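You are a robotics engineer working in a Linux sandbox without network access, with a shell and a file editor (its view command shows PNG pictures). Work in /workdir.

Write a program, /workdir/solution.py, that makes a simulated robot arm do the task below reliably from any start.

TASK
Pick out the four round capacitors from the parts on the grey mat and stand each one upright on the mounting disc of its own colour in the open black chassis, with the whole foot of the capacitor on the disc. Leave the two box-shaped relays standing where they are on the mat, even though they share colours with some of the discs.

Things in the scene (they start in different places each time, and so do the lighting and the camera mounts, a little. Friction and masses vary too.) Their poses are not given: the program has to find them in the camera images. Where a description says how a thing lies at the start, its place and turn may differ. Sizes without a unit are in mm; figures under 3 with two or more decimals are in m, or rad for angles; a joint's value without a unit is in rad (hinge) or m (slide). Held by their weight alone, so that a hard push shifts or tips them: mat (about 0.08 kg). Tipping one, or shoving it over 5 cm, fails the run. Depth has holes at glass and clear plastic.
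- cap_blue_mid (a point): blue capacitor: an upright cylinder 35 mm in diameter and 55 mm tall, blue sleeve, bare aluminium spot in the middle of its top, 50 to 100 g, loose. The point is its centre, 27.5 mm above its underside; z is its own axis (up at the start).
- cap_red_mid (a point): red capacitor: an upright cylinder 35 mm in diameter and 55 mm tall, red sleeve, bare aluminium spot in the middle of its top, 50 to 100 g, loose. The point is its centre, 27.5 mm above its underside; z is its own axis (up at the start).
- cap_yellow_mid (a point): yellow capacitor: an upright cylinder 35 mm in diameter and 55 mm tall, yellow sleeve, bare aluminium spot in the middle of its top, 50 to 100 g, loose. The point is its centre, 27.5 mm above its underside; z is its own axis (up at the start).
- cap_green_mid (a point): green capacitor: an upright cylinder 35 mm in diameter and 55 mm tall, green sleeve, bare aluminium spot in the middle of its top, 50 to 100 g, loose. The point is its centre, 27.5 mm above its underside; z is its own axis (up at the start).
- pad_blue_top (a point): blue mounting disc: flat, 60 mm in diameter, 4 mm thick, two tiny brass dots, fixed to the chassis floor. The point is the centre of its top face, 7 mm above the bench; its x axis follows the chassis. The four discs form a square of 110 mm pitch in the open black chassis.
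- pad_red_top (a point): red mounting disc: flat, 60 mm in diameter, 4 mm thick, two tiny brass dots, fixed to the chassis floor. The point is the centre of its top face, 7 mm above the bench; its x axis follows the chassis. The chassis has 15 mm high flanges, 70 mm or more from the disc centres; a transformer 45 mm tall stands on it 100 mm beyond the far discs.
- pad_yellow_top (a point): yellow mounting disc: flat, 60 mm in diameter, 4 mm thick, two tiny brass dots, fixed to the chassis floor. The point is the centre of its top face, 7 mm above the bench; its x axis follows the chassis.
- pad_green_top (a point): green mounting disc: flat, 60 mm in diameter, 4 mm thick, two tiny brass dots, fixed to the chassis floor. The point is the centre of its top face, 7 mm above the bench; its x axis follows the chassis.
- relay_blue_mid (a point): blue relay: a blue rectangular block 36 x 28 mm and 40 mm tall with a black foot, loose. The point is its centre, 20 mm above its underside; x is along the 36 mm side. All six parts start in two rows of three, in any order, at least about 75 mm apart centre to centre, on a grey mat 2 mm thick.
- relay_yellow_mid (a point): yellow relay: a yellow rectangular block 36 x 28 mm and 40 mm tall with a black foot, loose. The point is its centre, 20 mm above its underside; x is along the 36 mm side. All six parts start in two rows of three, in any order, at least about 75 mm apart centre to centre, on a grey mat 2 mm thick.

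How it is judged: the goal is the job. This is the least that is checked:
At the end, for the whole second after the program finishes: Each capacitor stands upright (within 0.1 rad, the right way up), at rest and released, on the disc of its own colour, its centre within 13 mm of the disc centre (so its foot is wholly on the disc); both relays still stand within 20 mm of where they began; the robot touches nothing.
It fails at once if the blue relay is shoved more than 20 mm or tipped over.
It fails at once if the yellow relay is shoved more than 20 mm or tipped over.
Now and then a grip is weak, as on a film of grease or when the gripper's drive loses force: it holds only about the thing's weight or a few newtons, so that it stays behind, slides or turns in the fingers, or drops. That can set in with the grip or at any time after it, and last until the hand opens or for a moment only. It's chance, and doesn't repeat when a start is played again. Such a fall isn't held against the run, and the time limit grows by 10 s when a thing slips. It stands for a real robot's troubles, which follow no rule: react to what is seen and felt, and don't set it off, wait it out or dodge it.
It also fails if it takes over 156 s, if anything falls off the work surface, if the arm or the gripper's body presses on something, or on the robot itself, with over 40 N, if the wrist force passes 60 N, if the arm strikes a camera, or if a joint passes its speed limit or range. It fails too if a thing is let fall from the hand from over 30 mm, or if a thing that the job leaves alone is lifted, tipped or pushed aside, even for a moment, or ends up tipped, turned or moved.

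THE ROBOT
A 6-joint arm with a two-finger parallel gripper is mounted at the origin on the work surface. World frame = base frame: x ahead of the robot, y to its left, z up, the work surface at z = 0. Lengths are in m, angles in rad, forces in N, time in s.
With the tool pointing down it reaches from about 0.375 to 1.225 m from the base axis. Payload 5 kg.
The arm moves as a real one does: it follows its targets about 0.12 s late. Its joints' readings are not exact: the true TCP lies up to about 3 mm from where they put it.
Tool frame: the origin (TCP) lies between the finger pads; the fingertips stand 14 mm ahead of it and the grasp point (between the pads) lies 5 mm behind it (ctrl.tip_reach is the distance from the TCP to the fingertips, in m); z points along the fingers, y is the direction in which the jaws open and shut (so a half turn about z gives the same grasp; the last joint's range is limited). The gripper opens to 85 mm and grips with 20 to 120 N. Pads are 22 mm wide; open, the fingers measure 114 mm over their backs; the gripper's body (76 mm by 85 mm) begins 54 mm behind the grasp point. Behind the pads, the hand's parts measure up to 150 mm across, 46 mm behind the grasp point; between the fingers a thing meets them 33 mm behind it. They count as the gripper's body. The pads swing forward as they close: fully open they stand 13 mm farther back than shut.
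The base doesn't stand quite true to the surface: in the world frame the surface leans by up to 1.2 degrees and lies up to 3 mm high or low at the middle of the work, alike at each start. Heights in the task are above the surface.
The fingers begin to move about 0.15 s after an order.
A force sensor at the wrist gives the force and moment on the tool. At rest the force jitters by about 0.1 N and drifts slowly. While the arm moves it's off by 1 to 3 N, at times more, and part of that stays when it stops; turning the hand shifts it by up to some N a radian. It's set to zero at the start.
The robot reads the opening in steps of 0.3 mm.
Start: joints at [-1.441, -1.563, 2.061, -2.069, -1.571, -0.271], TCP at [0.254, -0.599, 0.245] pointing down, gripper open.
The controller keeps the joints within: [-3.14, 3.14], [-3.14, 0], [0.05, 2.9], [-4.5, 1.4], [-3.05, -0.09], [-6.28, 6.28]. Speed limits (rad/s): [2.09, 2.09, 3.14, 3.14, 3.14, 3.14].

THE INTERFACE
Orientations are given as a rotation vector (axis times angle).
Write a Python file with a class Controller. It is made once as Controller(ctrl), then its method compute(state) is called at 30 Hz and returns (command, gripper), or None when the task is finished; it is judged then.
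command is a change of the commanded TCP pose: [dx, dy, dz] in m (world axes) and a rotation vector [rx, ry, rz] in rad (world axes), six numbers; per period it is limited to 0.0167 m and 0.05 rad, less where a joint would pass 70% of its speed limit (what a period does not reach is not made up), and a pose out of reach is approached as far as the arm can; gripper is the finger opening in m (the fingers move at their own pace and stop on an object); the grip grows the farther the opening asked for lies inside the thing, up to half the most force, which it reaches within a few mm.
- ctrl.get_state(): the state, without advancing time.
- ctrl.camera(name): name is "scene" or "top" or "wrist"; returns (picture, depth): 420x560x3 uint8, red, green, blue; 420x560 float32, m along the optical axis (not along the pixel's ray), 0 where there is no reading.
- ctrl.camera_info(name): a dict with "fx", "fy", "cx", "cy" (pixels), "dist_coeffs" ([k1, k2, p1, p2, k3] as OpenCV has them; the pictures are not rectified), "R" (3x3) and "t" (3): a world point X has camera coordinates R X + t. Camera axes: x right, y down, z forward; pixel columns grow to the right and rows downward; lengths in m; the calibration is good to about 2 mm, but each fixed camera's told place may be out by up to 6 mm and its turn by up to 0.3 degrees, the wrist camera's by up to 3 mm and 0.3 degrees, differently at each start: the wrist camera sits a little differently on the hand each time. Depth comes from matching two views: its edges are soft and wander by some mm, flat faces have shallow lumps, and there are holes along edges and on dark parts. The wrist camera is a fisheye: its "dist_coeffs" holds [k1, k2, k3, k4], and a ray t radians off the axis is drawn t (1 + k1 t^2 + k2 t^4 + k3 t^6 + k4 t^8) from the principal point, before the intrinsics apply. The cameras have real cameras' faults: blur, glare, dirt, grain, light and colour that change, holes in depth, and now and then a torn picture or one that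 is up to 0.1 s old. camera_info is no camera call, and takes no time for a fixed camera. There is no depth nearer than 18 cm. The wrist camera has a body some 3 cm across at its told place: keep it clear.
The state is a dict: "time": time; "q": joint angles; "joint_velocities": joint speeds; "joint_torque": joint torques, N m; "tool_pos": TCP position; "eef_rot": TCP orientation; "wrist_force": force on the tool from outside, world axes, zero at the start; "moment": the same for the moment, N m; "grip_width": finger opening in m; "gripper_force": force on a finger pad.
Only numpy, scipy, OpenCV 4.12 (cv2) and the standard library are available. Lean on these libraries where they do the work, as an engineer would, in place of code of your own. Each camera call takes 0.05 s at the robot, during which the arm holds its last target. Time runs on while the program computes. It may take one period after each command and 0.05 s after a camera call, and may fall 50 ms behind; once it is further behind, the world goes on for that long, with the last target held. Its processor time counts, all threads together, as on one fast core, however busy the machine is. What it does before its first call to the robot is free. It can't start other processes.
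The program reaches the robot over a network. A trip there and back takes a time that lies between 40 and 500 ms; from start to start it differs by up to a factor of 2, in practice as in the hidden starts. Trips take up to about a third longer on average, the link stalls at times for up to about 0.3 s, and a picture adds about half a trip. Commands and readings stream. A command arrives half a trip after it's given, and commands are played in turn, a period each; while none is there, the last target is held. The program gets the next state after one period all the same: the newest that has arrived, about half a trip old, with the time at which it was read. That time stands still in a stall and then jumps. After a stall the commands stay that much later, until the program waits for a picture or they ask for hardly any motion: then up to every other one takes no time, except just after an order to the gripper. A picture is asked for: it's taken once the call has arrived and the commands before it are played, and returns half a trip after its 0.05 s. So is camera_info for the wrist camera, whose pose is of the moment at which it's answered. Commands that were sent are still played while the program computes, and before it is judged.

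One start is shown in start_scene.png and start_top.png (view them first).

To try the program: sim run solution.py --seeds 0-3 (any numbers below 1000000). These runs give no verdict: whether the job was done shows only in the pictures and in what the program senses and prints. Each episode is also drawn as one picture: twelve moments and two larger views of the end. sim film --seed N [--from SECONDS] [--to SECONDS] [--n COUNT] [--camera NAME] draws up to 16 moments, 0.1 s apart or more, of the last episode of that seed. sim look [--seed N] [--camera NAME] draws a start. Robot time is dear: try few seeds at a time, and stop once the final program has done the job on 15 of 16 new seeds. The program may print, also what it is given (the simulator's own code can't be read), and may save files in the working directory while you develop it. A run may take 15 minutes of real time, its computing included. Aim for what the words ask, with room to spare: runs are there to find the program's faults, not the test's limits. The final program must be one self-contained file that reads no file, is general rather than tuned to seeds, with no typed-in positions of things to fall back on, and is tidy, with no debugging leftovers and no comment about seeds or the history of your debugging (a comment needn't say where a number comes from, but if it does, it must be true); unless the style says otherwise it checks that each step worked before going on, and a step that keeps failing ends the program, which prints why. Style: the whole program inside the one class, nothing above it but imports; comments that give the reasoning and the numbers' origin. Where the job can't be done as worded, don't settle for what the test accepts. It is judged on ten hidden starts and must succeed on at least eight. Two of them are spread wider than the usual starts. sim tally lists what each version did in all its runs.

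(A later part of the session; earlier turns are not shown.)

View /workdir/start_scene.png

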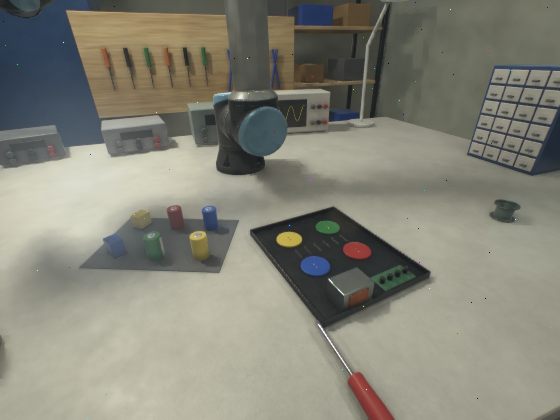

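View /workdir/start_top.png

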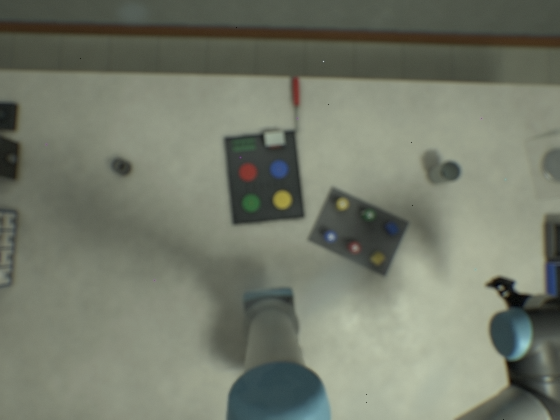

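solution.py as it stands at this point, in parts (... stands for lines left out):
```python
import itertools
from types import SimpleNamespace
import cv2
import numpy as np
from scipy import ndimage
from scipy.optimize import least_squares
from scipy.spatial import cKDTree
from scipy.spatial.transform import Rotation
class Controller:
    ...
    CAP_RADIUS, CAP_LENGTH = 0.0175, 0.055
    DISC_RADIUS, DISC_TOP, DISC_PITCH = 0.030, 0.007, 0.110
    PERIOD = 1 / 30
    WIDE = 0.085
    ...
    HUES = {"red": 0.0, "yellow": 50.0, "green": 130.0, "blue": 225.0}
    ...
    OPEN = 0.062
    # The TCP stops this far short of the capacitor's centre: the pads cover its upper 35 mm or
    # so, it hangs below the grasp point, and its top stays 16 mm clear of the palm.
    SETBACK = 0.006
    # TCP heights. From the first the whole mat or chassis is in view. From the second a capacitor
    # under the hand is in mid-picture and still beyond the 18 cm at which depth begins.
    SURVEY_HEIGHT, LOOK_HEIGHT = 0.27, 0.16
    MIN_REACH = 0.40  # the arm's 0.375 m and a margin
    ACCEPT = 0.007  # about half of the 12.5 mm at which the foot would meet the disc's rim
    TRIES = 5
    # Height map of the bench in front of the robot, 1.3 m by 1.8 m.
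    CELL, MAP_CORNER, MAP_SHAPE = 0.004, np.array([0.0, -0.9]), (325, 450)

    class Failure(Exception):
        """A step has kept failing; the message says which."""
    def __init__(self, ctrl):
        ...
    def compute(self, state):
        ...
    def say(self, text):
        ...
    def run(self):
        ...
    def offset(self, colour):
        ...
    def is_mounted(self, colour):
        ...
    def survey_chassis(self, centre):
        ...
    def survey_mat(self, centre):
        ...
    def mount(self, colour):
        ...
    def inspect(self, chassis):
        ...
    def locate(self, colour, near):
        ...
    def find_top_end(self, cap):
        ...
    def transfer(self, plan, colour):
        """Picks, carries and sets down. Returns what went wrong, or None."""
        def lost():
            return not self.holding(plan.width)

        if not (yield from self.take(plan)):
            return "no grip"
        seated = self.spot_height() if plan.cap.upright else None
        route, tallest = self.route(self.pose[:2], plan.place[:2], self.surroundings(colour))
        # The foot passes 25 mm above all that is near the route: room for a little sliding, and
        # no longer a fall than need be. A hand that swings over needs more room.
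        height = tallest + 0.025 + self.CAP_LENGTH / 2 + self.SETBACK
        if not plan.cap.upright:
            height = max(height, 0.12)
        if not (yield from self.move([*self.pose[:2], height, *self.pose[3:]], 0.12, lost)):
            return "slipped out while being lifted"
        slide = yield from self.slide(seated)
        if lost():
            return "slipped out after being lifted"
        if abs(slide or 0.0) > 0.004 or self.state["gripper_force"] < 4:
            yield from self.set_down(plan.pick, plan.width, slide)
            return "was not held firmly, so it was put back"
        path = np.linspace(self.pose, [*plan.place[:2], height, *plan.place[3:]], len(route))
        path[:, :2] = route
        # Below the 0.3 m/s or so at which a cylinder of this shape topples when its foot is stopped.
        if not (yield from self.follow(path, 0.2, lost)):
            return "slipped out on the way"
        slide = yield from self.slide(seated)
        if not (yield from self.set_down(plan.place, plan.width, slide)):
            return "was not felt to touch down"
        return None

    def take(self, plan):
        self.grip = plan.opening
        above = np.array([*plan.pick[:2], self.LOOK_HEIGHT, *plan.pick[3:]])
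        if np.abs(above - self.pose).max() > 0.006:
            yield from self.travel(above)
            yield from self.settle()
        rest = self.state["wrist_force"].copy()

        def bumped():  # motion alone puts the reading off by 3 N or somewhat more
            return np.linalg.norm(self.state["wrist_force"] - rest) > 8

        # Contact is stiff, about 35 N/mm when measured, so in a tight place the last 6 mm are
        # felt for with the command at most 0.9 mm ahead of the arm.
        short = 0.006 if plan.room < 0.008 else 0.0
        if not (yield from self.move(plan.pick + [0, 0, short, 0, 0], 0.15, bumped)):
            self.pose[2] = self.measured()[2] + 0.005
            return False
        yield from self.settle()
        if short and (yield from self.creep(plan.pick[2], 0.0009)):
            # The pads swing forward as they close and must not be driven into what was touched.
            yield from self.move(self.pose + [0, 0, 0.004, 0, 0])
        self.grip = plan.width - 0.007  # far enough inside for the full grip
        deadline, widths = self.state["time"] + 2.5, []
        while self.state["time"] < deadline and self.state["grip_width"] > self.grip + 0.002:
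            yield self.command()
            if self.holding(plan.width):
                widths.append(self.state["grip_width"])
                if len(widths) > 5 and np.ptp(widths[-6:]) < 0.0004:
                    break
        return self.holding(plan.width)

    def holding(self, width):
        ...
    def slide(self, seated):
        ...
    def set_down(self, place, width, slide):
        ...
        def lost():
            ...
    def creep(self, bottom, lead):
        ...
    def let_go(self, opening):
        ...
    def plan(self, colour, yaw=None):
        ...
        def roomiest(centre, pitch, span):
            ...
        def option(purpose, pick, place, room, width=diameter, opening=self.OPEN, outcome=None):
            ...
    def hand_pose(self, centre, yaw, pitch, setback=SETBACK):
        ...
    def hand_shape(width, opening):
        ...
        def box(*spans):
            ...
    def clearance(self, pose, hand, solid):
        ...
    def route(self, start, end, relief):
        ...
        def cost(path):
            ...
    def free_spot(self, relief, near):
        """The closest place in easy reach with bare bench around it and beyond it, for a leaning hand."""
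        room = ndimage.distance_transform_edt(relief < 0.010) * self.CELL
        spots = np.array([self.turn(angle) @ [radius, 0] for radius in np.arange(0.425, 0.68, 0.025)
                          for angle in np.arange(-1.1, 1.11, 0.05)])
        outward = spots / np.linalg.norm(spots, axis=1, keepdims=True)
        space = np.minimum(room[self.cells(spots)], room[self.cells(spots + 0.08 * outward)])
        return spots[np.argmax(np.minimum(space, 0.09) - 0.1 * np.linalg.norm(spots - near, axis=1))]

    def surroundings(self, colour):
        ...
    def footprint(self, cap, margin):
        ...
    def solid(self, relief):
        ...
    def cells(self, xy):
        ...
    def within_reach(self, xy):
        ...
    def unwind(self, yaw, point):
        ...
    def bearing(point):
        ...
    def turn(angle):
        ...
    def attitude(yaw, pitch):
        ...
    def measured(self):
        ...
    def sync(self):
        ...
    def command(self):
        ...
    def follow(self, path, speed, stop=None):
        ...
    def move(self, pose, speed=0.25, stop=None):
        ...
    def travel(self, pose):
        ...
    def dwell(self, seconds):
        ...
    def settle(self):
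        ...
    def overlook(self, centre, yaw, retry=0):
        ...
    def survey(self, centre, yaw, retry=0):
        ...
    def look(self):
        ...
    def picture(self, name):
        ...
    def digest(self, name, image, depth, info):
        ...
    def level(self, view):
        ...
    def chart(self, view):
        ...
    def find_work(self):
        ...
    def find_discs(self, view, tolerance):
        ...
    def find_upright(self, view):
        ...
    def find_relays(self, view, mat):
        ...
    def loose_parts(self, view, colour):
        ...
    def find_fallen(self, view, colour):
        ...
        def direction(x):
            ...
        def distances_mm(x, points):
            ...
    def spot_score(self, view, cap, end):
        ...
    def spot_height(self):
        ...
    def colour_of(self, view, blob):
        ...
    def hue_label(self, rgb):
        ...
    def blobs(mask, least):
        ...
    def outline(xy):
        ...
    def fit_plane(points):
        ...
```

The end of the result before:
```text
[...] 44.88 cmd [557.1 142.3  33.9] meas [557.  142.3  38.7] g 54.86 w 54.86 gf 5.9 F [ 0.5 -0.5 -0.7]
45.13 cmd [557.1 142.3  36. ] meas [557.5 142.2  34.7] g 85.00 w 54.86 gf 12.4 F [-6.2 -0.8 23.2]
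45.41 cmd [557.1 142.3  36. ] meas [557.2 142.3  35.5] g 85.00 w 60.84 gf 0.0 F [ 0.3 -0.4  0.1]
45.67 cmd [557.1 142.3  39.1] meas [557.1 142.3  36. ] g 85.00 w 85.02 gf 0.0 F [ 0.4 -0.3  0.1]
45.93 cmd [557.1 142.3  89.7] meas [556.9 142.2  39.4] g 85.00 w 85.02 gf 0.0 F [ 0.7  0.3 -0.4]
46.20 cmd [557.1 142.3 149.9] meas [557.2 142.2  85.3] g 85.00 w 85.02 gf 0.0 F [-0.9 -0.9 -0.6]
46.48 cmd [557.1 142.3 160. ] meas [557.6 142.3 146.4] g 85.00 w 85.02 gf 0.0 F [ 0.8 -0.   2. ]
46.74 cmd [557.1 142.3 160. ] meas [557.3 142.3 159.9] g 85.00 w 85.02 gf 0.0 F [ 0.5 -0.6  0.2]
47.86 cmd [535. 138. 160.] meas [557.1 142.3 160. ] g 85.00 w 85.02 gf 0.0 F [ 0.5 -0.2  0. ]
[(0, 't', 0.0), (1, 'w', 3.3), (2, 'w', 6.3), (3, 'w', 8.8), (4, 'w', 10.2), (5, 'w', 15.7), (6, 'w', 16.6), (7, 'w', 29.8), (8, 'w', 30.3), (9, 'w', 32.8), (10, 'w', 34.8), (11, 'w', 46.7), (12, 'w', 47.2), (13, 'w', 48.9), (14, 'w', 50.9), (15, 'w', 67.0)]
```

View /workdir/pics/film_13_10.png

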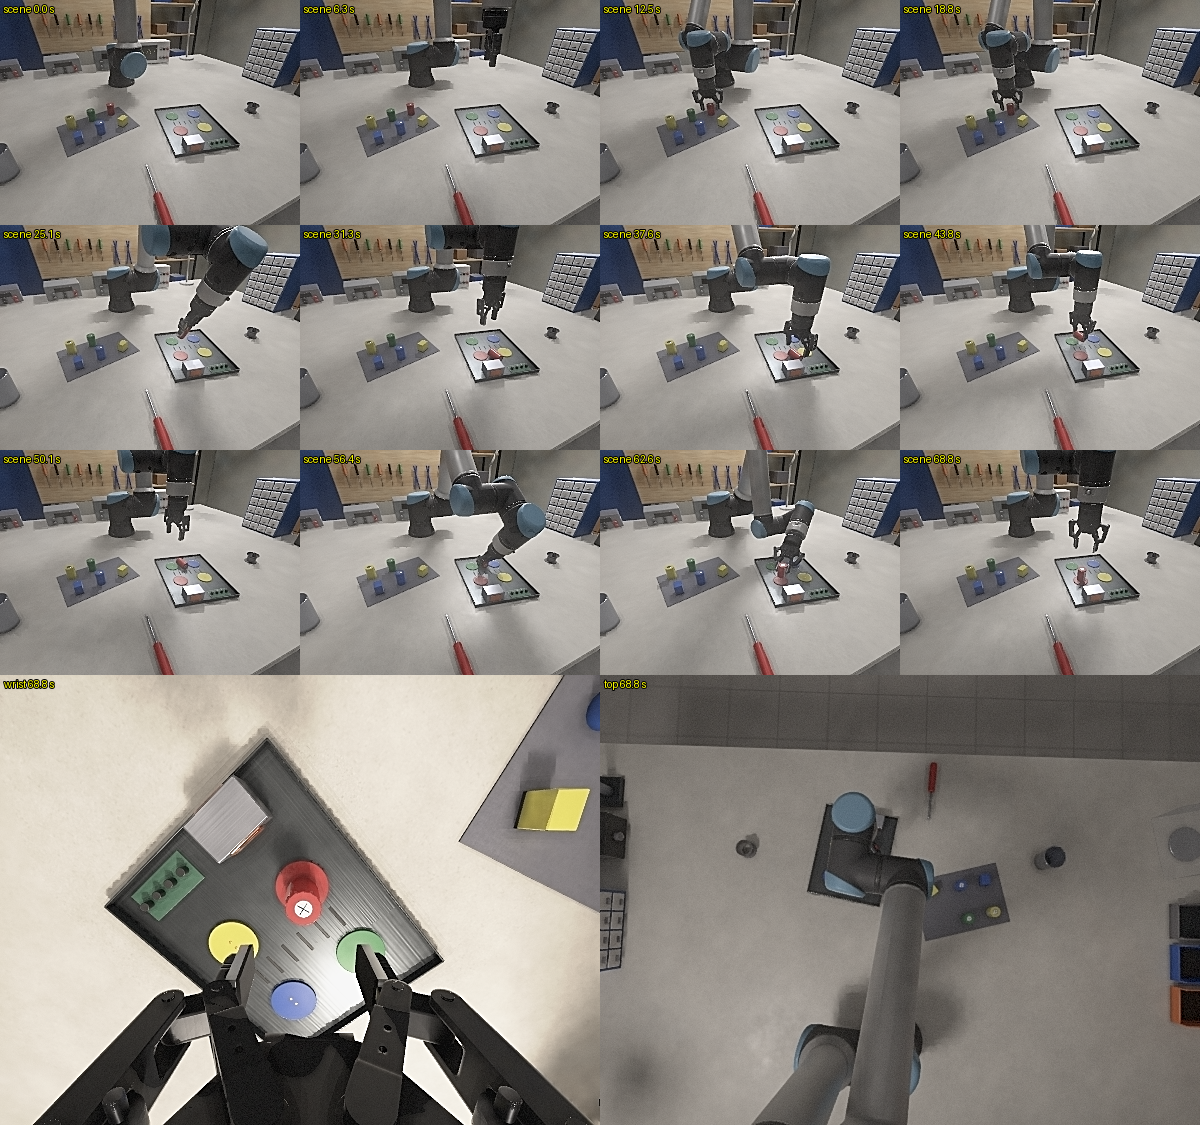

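```bash
cd /workdir; python3 - <<'E'
import pickle,numpy as np
log,_=pickle.load(open('data/r_792_666.pkl','rb'))
print(sorted([(round(float(np.linalg.norm(l[0]['wrist_force'])),1),round(l[0]['time'],2)) for l in log])[-8:])
s=open('solution.py').read()
def rep(a,b):
    global s
    assert s.count(a)==1,a
    s=s.replace(a,b)
rep('''        room = ndimage.distance_transform_edt(relief < 0.010) * self.CELL
''','''        bare = relief < 0.010
        bare[self.cells(np.array(list(self.discs.values())))] = False
        room = ndimage.distance_transform_edt(bare) * self.CELL
''')
rep("ACCEPT = 0.007 ","ACCEPT = 0.006 ")
rep("    TRIES = 5\n","    FIRM = 20  # the gripper's least rated force; a sound grip reads about 60 N\n    TRIES = 5\n")
rep('self.state["gripper_force"] < 4:','self.state["gripper_force"] < self.FIRM:')
rep('''                    break
        return self.holding(plan.width)''','''                    break
        return self.holding(plan.width) and self.state["gripper_force"] >= self.FIRM''')
rep('return "no grip"','return "no firm grip"')
open('solution.py','w').write(s)
E
awk 'length>120' solution.py; sim run solution.py --seeds 100-107
```

```text
[(18.3, 64.2), (18.6, 64.17), (18.7, 64.13), (19.0, 64.08), (24.0, 45.13), (28.1, 45.15), (31.6, 45.18), (32.4, 45.21)]
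        return max(options, key=lambda o: o.room - 0.001 * (abs(o.pick[3] - self.pose[3]) + abs(o.place[3] - o.pick[3])))
        return SimpleNamespace(name=name, eye=eye, rays=rays, points=points, height=np.nan_to_num(points[..., 2], nan=-1),
seed 100: ran (76.27 s, 0.82 s of it while the program computed)
  peaks (forces smoothed over 0.04 s; joint_speed as a share of its limit): {'wrist_N': 26.53, 'joint_speed': 0.5}
  printed:
      11.1 s  green: carrying it to its disc
      23.6 s  green: stands 2.1 mm from its disc's centre
      26.1 s  yellow: carrying it to its disc
      39.4 s  yellow: stands 1.8 mm from its disc's centre
      42.2 s  red: carrying it to its disc
      56.4 s  red: stands 1.6 mm from its disc's centre
      59.2 s  blue: carrying it to its disc
      72.6 s  blue: stands 1.9 mm from its disc's centre
      74.3 s  done; off centre: red 1.0 mm, yellow 2.0 mm, green 1.8 mm, blue 2.4 mm
seed 101: ran (79.73 s, 0.94 s of it while the program computed)
  peaks (forces smoothed over 0.04 s; joint_speed as a share of its limit): {'wrist_N': 24.61, 'joint_speed': 0.52}
  printed:
      10.0 s  yellow: carrying it to its disc
      21.8 s  yellow: stands 2.4 mm from its disc's centre
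      23.8 s  green: carrying it to its disc
      35.9 s  green: stands 2.9 mm from its disc's centre
      38.1 s  blue: carrying it to its disc
      45.7 s  blue: was not held firmly, so it was put back
      47.5 s  blue: stands 246.8 mm from its disc's centre
      48.6 s  blue: carrying it to its disc
      60.2 s  blue: stands 2.4 mm from its disc's centre
      62.3 s  red: carrying it to its disc
      76.2 s  red: stands 2.4 mm from its disc's centre
      77.8 s  done; off centre: red 1.4 mm, yellow 2.8 mm, green 2.9 mm, blue 2.3 mm
seed 102: ran (73.98 s, 0.8 s of it while the program computed)
  peaks (forces smoothed over 0.04 s; joint_speed as a share of its limit): {'wrist_N': 15.83, 'joint_speed': 0.42}
  printed:
      11.0 s  green: carrying it to its disc
      23.3 s  green: stands 1.5 mm from its disc's centre
      25.6 s  yellow: carrying it to its disc
      38.0 s  yellow: stands 2.1 mm from its disc's centre
      40.7 s  red: carrying it to its disc
      53.8 s  red: stands 1.3 mm from its disc's centre
      57.3 s  blue: carrying it to its disc
      70.6 s  blue: stands 2.4 mm from its disc's centre
      72.1 s  done; off centre: red 1.5 mm, yellow 0.4 mm, green 0.7 mm, blue 2.0 mm
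seed 103: ran (74.89 s, 0.82 s of it while the program computed)
  peaks (forces smoothed over 0.04 s; joint_speed as a share of its limit): {'wrist_N': 19.86, 'joint_speed': 0.43}
  printed:
      10.0 s  green: carrying it to its disc
      23.2 s  green: stands 1.8 mm from its disc's centre
      25.6 s  blue: carrying it to its disc
      37.8 s  blue: stands 2.1 mm from its disc's centre
      40.9 s  red: carrying it to its disc
      54.4 s  red: stands 1.1 mm from its disc's centre
      56.9 s  yellow: carrying it to its disc
      71.5 s  yellow: stands 2.6 mm from its disc's centre
      73.0 s  done; off centre: red 2.9 mm, yellow 2.2 mm, green 1.5 mm, blue 2.9 mm
seed 104: ran (74.82 s, 0.78 s of it while the program computed)
  peaks (forces smoothed over 0.04 s; joint_speed as a share of its limit): {'wrist_N': 21.72, 'joint_speed': 0.51}
  printed:
      11.1 s  green: carrying it to its disc
      23.6 s  green: stands 1.8 mm from its disc's centre
      26.0 s  blue: carrying it to its disc
      38.1 s  blue: stands 2.1 mm from its disc's centre
      40.7 s  red: carrying it to its disc
      53.1 s  red: stands 2.2 mm from its disc's centre
      56.6 s  yellow: carrying it to its disc
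      71.1 s  yellow: stands 2.9 mm from its disc's centre
      72.8 s  done; off centre: red 2.9 mm, yellow 2.4 mm, green 1.3 mm, blue 2.2 mm
seed 105: ran (71.71 s, 0.71 s of it while the program computed)
  peaks (forces smoothed over 0.04 s; joint_speed as a share of its limit): {'wrist_N': 21.25, 'joint_speed': 0.42}
  printed:
      10.0 s  green: carrying it to its disc
      21.9 s  green: stands 1.4 mm from its disc's centre
      24.1 s  yellow: carrying it to its disc
      37.8 s  yellow: stands 2.7 mm from its disc's centre
      40.3 s  blue: carrying it to its disc
      52.2 s  blue: stands 1.7 mm from its disc's centre
      54.5 s  red: carrying it to its disc
      68.3 s  red: stands 1.5 mm from its disc's centre
      69.9 s  done; off centre: red 0.8 mm, yellow 1.5 mm, green 1.6 mm, blue 1.5 mm
seed 106: ran (72.17 s, 0.73 s of it while the program computed)
  peaks (forces smoothed over 0.04 s; joint_speed as a share of its limit): {'wrist_N': 21.29, 'joint_speed': 0.42}
  printed:
       9.7 s  yellow: carrying it to its disc
      22.0 s  yellow: stands 2.2 mm from its disc's centre
      24.4 s  green: carrying it to its disc
      36.5 s  green: stands 3.0 mm from its disc's centre
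      39.0 s  blue: carrying it to its disc
      52.9 s  blue: stands 2.1 mm from its disc's centre
      55.4 s  red: carrying it to its disc
      68.8 s  red: stands 1.7 mm from its disc's centre
      70.2 s  done; off centre: red 2.0 mm, yellow 0.1 mm, green 1.0 mm, blue 1.1 mm
seed 107: ran (81.43 s, 0.82 s of it while the program computed)
  peaks (forces smoothed over 0.04 s; joint_speed as a share of its limit): {'wrist_N': 20.39, 'joint_speed': 0.4}
  printed:
      10.8 s  blue: carrying it to its disc
      23.6 s  blue: stands 2.6 mm from its disc's centre
      26.2 s  green: carrying it to its disc
      39.2 s  green: stands 2.1 mm from its disc's centre
      41.9 s  red: carrying it to its disc
      55.1 s  red: stands 1.7 mm from its disc's centre
      58.1 s  yellow: carrying it to its disc
      62.3 s  yellow: slipped out after being lifted
      64.1 s  yellow: stands 545.2 mm from its disc's centre
      65.0 s  yellow: carrying it to its disc
      78.1 s  yellow: stands 2.2 mm from its disc's centre
      79.6 s  done; off centre: red 2.2 mm, yellow 1.9 mm, green 0.9 mm, blue 1.6 mm
seed 100 drawn, picture: /workdir/pics/film_22_100.png
seed 101 drawn, picture: /workdir/pics/film_22_101.png
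seed 102 drawn, picture: /workdir/pics/film_22_102.png
seed 103 drawn, picture: /workdir/pics/film_22_103.png
seed 104 drawn, picture: /workdir/pics/film_22_104.png
seed 105 drawn, picture: /workdir/pics/film_22_105.png
seed 106 drawn, picture: /workdir/pics/film_22_106.png
seed 107 drawn, picture: /workdir/pics/film_22_107.png
8 run
```

```bash
cd /workdir; sim run solution.py --seeds 108-115 | grep -v "carrying it\|stands [0-5]\.[0-9] mm\|printed"; python3 - <<'E'
import cv2,glob,numpy as np
for n,r in (('m0',range(100,108)),('m1',range(108,116))):
    T=[]
    for s in r:
        im=cv2.imread(glob.glob(f'pics/film_*_{s}.png')[0]); a=cv2.resize(im[675:,:600],(480,360)); b=cv2.resize(im[450+50:675-20,900+20:1200-20],(480,286)); c=cv2.resize(im[50:205,20:280],(480,286))
        cv2.putText(a,str(s),(400,30),0,0.9,(0,0,255),2); T.append(np.vstack([a,c,b]))
    cv2.imwrite(n+'.png',np.vstack([np.hstack(T[:4]),np.hstack(T[4:])]))
E
```

View /workdir/m0.png

View /workdir/m1.png

```text
seed 108: ran (71.32 s, 0.72 s of it while the program computed)
  peaks (forces smoothed over 0.04 s; joint_speed as a share of its limit): {'wrist_N': 17.46, 'joint_speed': 0.39}
      69.5 s  done; off centre: red 1.0 mm, yellow 1.0 mm, green 2.0 mm, blue 1.5 mm
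seed 109: ran (81.88 s, 0.88 s of it while the program computed)
  peaks (forces smoothed over 0.04 s; joint_speed as a share of its limit): {'wrist_N': 17.42, 'joint_speed': 0.45}
      79.9 s  done; off centre: red 1.0 mm, yellow 2.0 mm, green 0.9 mm, blue 1.2 mm
seed 110: ran (70.29 s, 0.68 s of it while the program computed)
  peaks (forces smoothed over 0.04 s; joint_speed as a share of its limit): {'wrist_N': 19.45, 'joint_speed': 0.42}
      68.4 s  done; off centre: red 1.4 mm, yellow 2.0 mm, green 1.1 mm, blue 1.8 mm
seed 111: ran (73.23 s, 0.66 s of it while the program computed)
  peaks (forces smoothed over 0.04 s; joint_speed as a share of its limit): {'wrist_N': 19.79, 'joint_speed': 0.41}
      71.3 s  done; off centre: red 0.6 mm, yellow 1.7 mm, green 0.9 mm, blue 0.6 mm
seed 112: ran (74.38 s, 0.87 s of it while the program computed)
  peaks (forces smoothed over 0.04 s; joint_speed as a share of its limit): {'wrist_N': 22.44, 'joint_speed': 0.42}
      72.5 s  done; off centre: red 1.4 mm, yellow 2.7 mm, green 2.1 mm, blue 1.2 mm
seed 113: ran (74.48 s, 0.81 s of it while the program computed)
  peaks (forces smoothed over 0.04 s; joint_speed as a share of its limit): {'wrist_N': 28.28, 'joint_speed': 0.41}
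      72.6 s  done; off centre: red 2.7 mm, yellow 1.6 mm, green 0.9 mm, blue 1.0 mm
seed 114: ran (68.93 s, 0.92 s of it while the program computed)
  peaks (forces smoothed over 0.04 s; joint_speed as a share of its limit): {'wrist_N': 16.23, 'joint_speed': 0.41}
      67.1 s  done; off centre: red 0.9 mm, yellow 2.1 mm, green 2.0 mm, blue 1.2 mm
seed 115: ran (72.84 s, 0.89 s of it while the program computed)
  peaks (forces smoothed over 0.04 s; joint_speed as a share of its limit): {'wrist_N': 18.97, 'joint_speed': 0.44}
      70.9 s  done; off centre: red 1.2 mm, yellow 1.2 mm, green 2.0 mm, blue 2.4 mm
seed 108 drawn, picture: /workdir/pics/film_30_108.png
seed 109 drawn, picture: /workdir/pics/film_30_109.png
seed 110 drawn, picture: /workdir/pics/film_30_110.png
seed 111 drawn, picture: /workdir/pics/film_30_111.png
seed 112 drawn, picture: /workdir/pics/film_30_112.png
seed 113 drawn, picture: /workdir/pics/film_30_113.png
seed 114 drawn, picture: /workdir/pics/film_30_114.png
seed 115 drawn, picture: /workdir/pics/film_30_115.png
8 run
```

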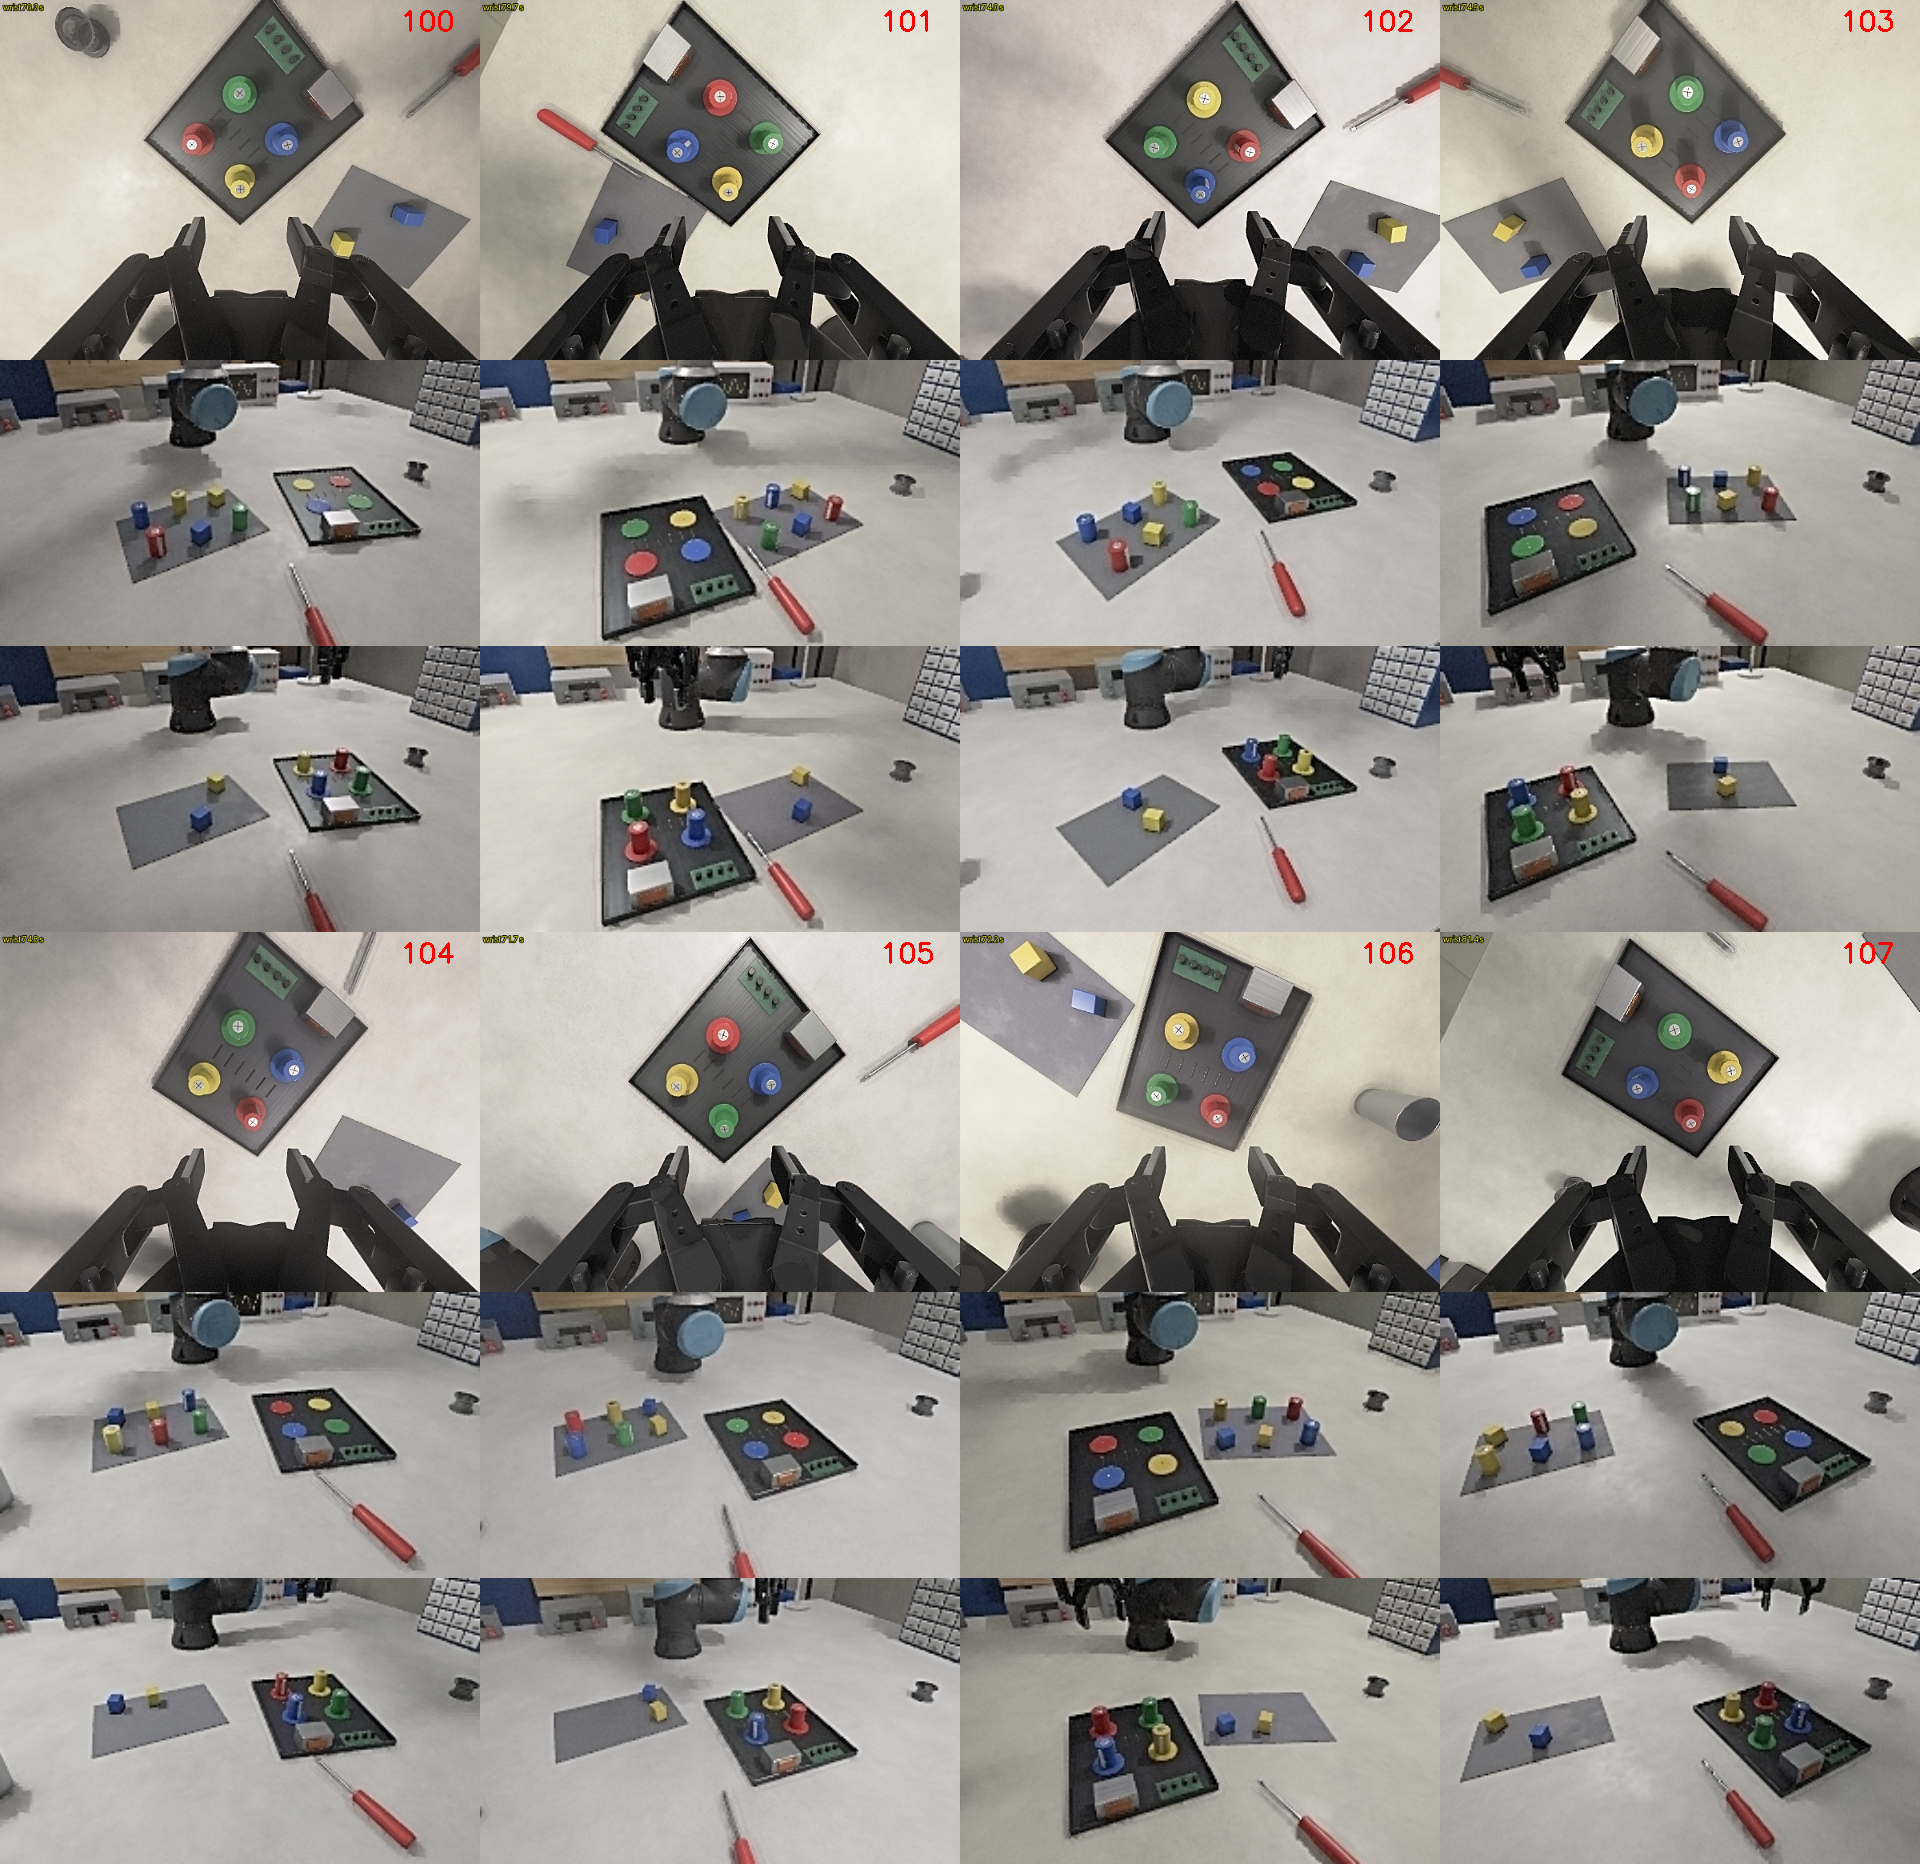

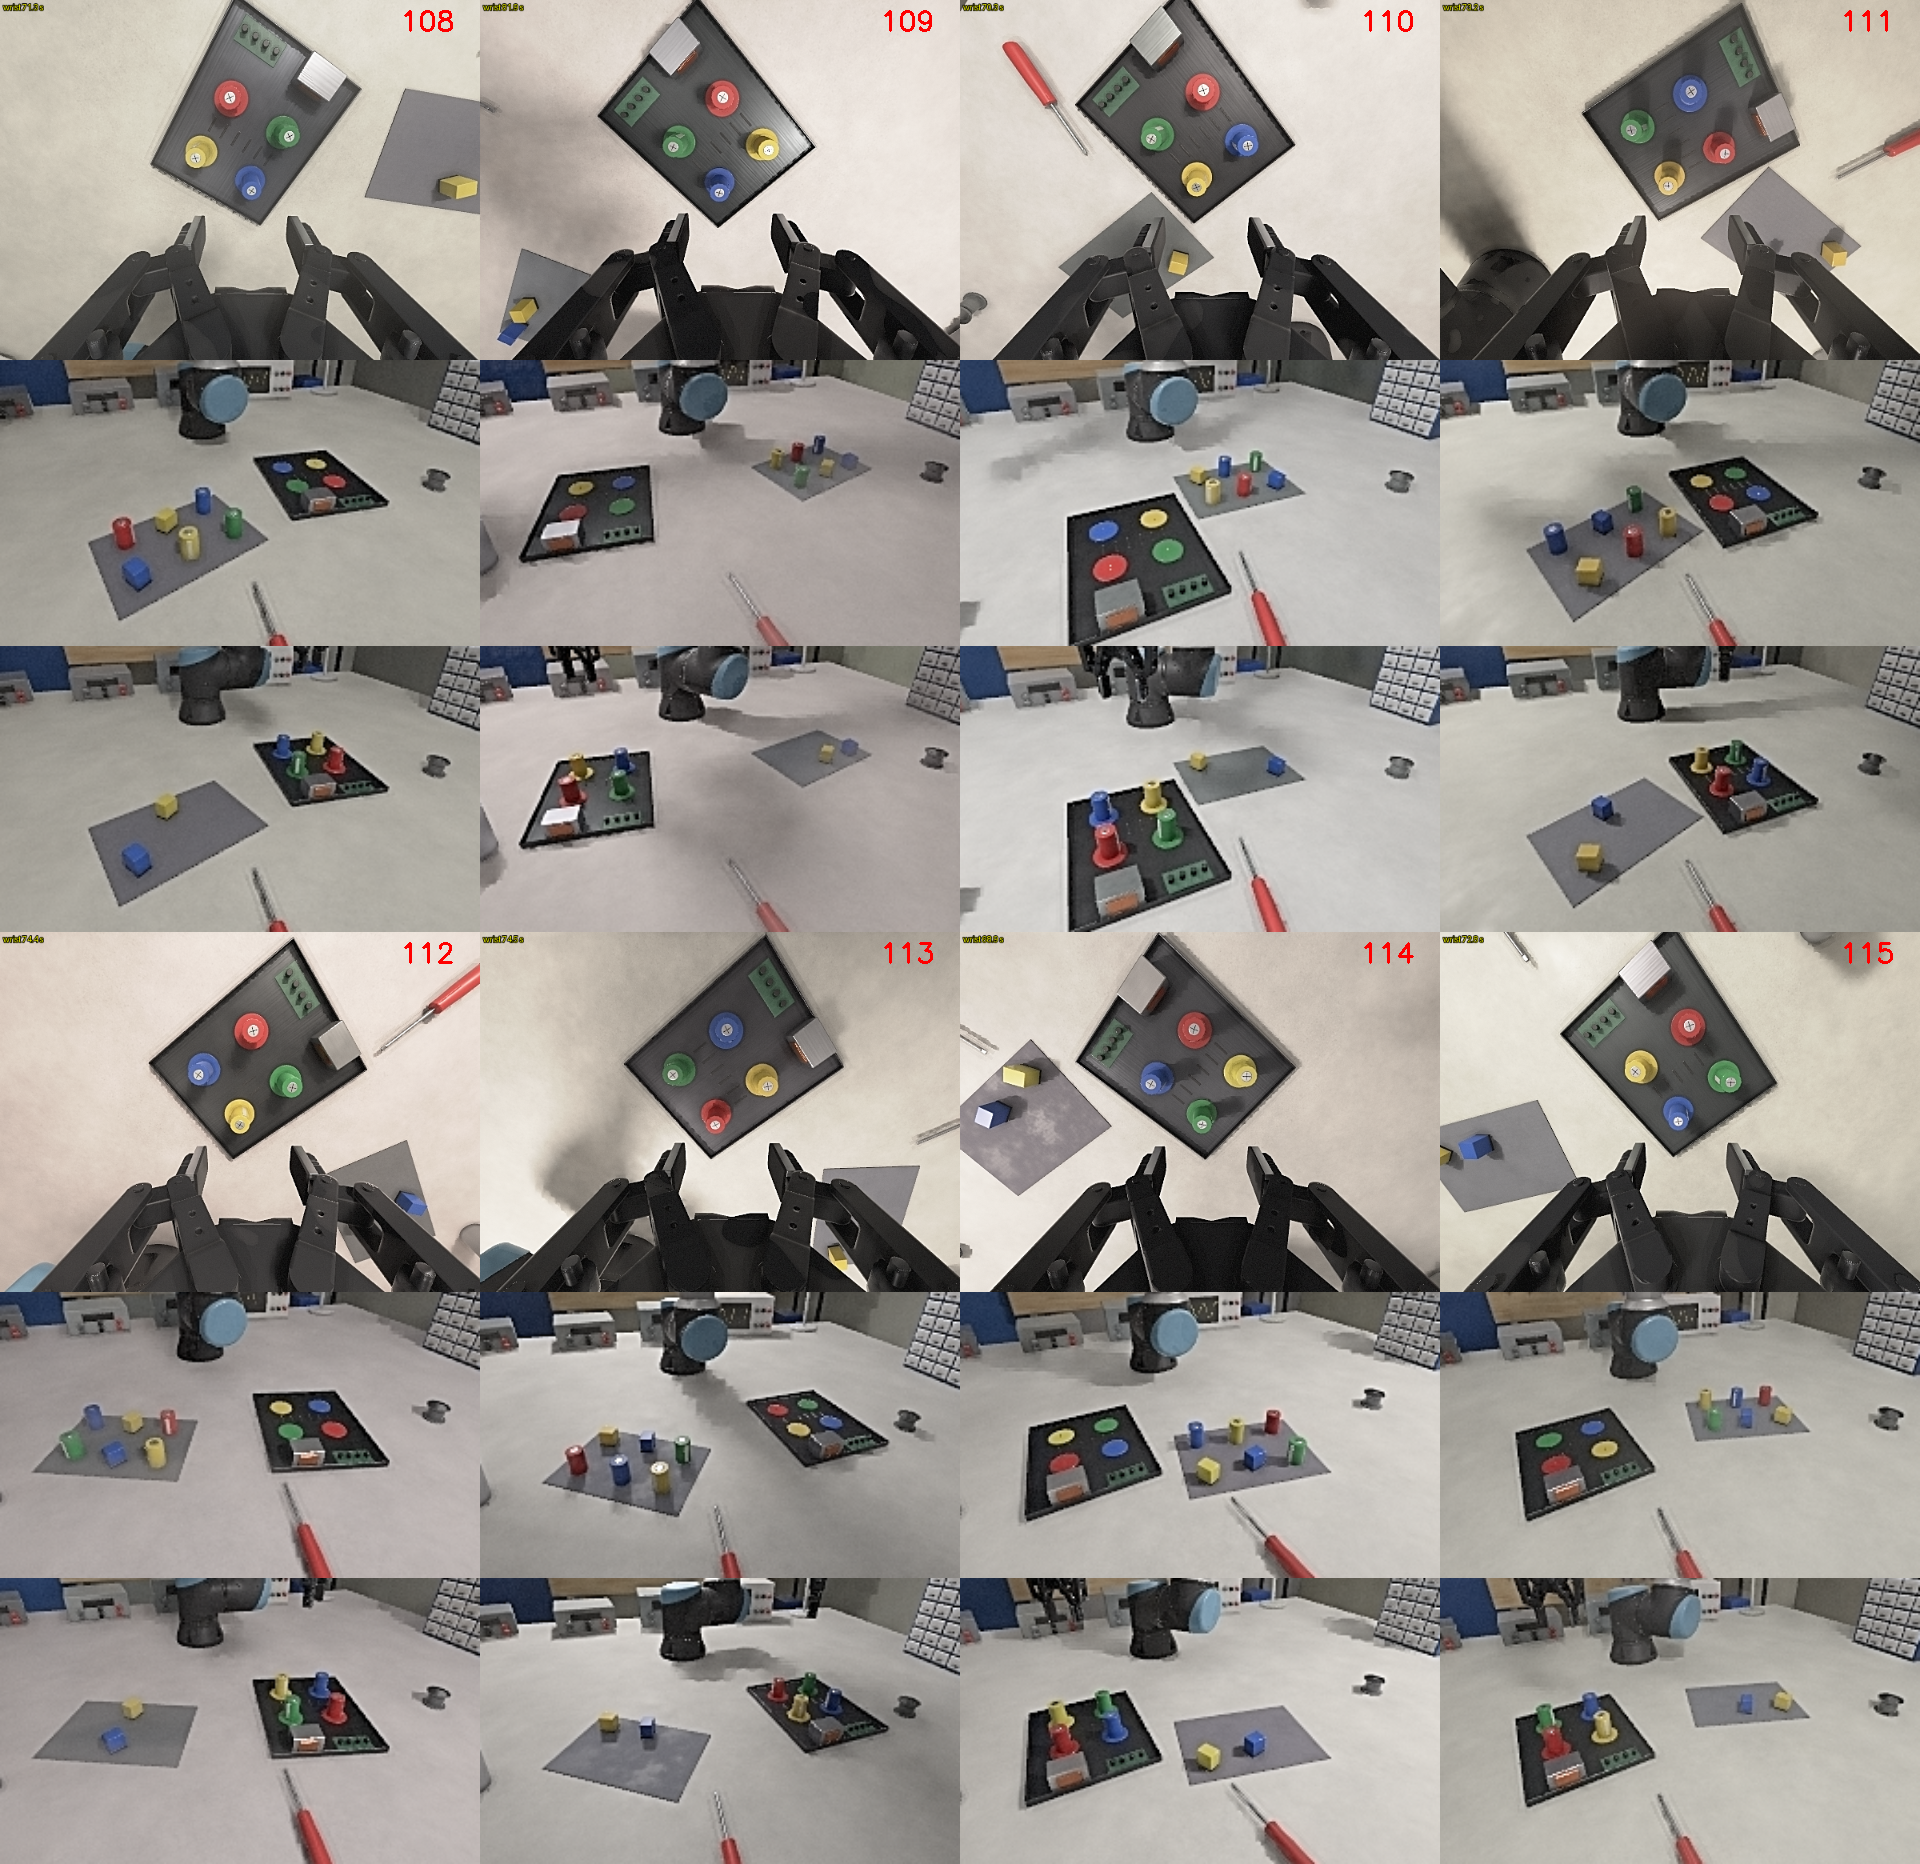

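```bash
cd /workdir; sim tally; mkdir -p dev; mv probe.py v.py v2.py off*.py logger.py t_*.py w?.py dev.py show.py plot.py m?.png data dev/; rm -rf __pycache__; ls; grep -n -i "seed\|debug\|open(" solution.py
```

```text
version 1, probe.py: 2 runs, on seeds 1-2; peak wrist force 3 N, highest fall 0 mm, largest shift of a thing to be left alone 0 mm
version 2, dev.py: 1 runs, on seeds 1; peak wrist force 60 N, highest fall 0 mm, largest shift of a thing to be left alone 0 mm
version 3, dev.py: 1 runs, on seeds 2; peak wrist force 6 N, highest fall 0 mm, largest shift of a thing to be left alone 0 mm
version 4, dev.py: 4 runs, on seeds 3-6; peak wrist force 30 N, highest fall 2 mm, largest shift of a thing to be left alone 0 mm
version 5, dev.py: 1 runs, on seeds 7; peak wrist force 23 N, highest fall 0 mm, largest shift of a thing to be left alone 0 mm
version 6, dev.py: 1 runs, on seeds 8; peak wrist force 32 N, highest fall 0 mm, largest shift of a thing to be left alone 0 mm
version 7, dev.py: 1 runs, on seeds 9; peak wrist force 24 N, highest fall 0 mm, largest shift of a thing to be left alone 0 mm
version 8, dev.py: 1 runs, on seeds 4; peak wrist force 32 N, highest fall 15 mm, largest shift of a thing to be left alone 0 mm
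version 9, dev.py: 1 runs, on seeds 10; peak wrist force 37 N, highest fall 7 mm, largest shift of a thing to be left alone 0 mm
version 10, dev.py: 1 runs, on seeds 11; peak wrist force 21 N, highest fall 7 mm, largest shift of a thing to be left alone 0 mm
version 11, solution.py as it stands: 16 runs, on seeds 100-115; peak wrist force 28 N, highest fall 0 mm, largest shift of a thing to be left alone 0 mm
dev
pics
solution.py
start_scene.png
start_top.png
```

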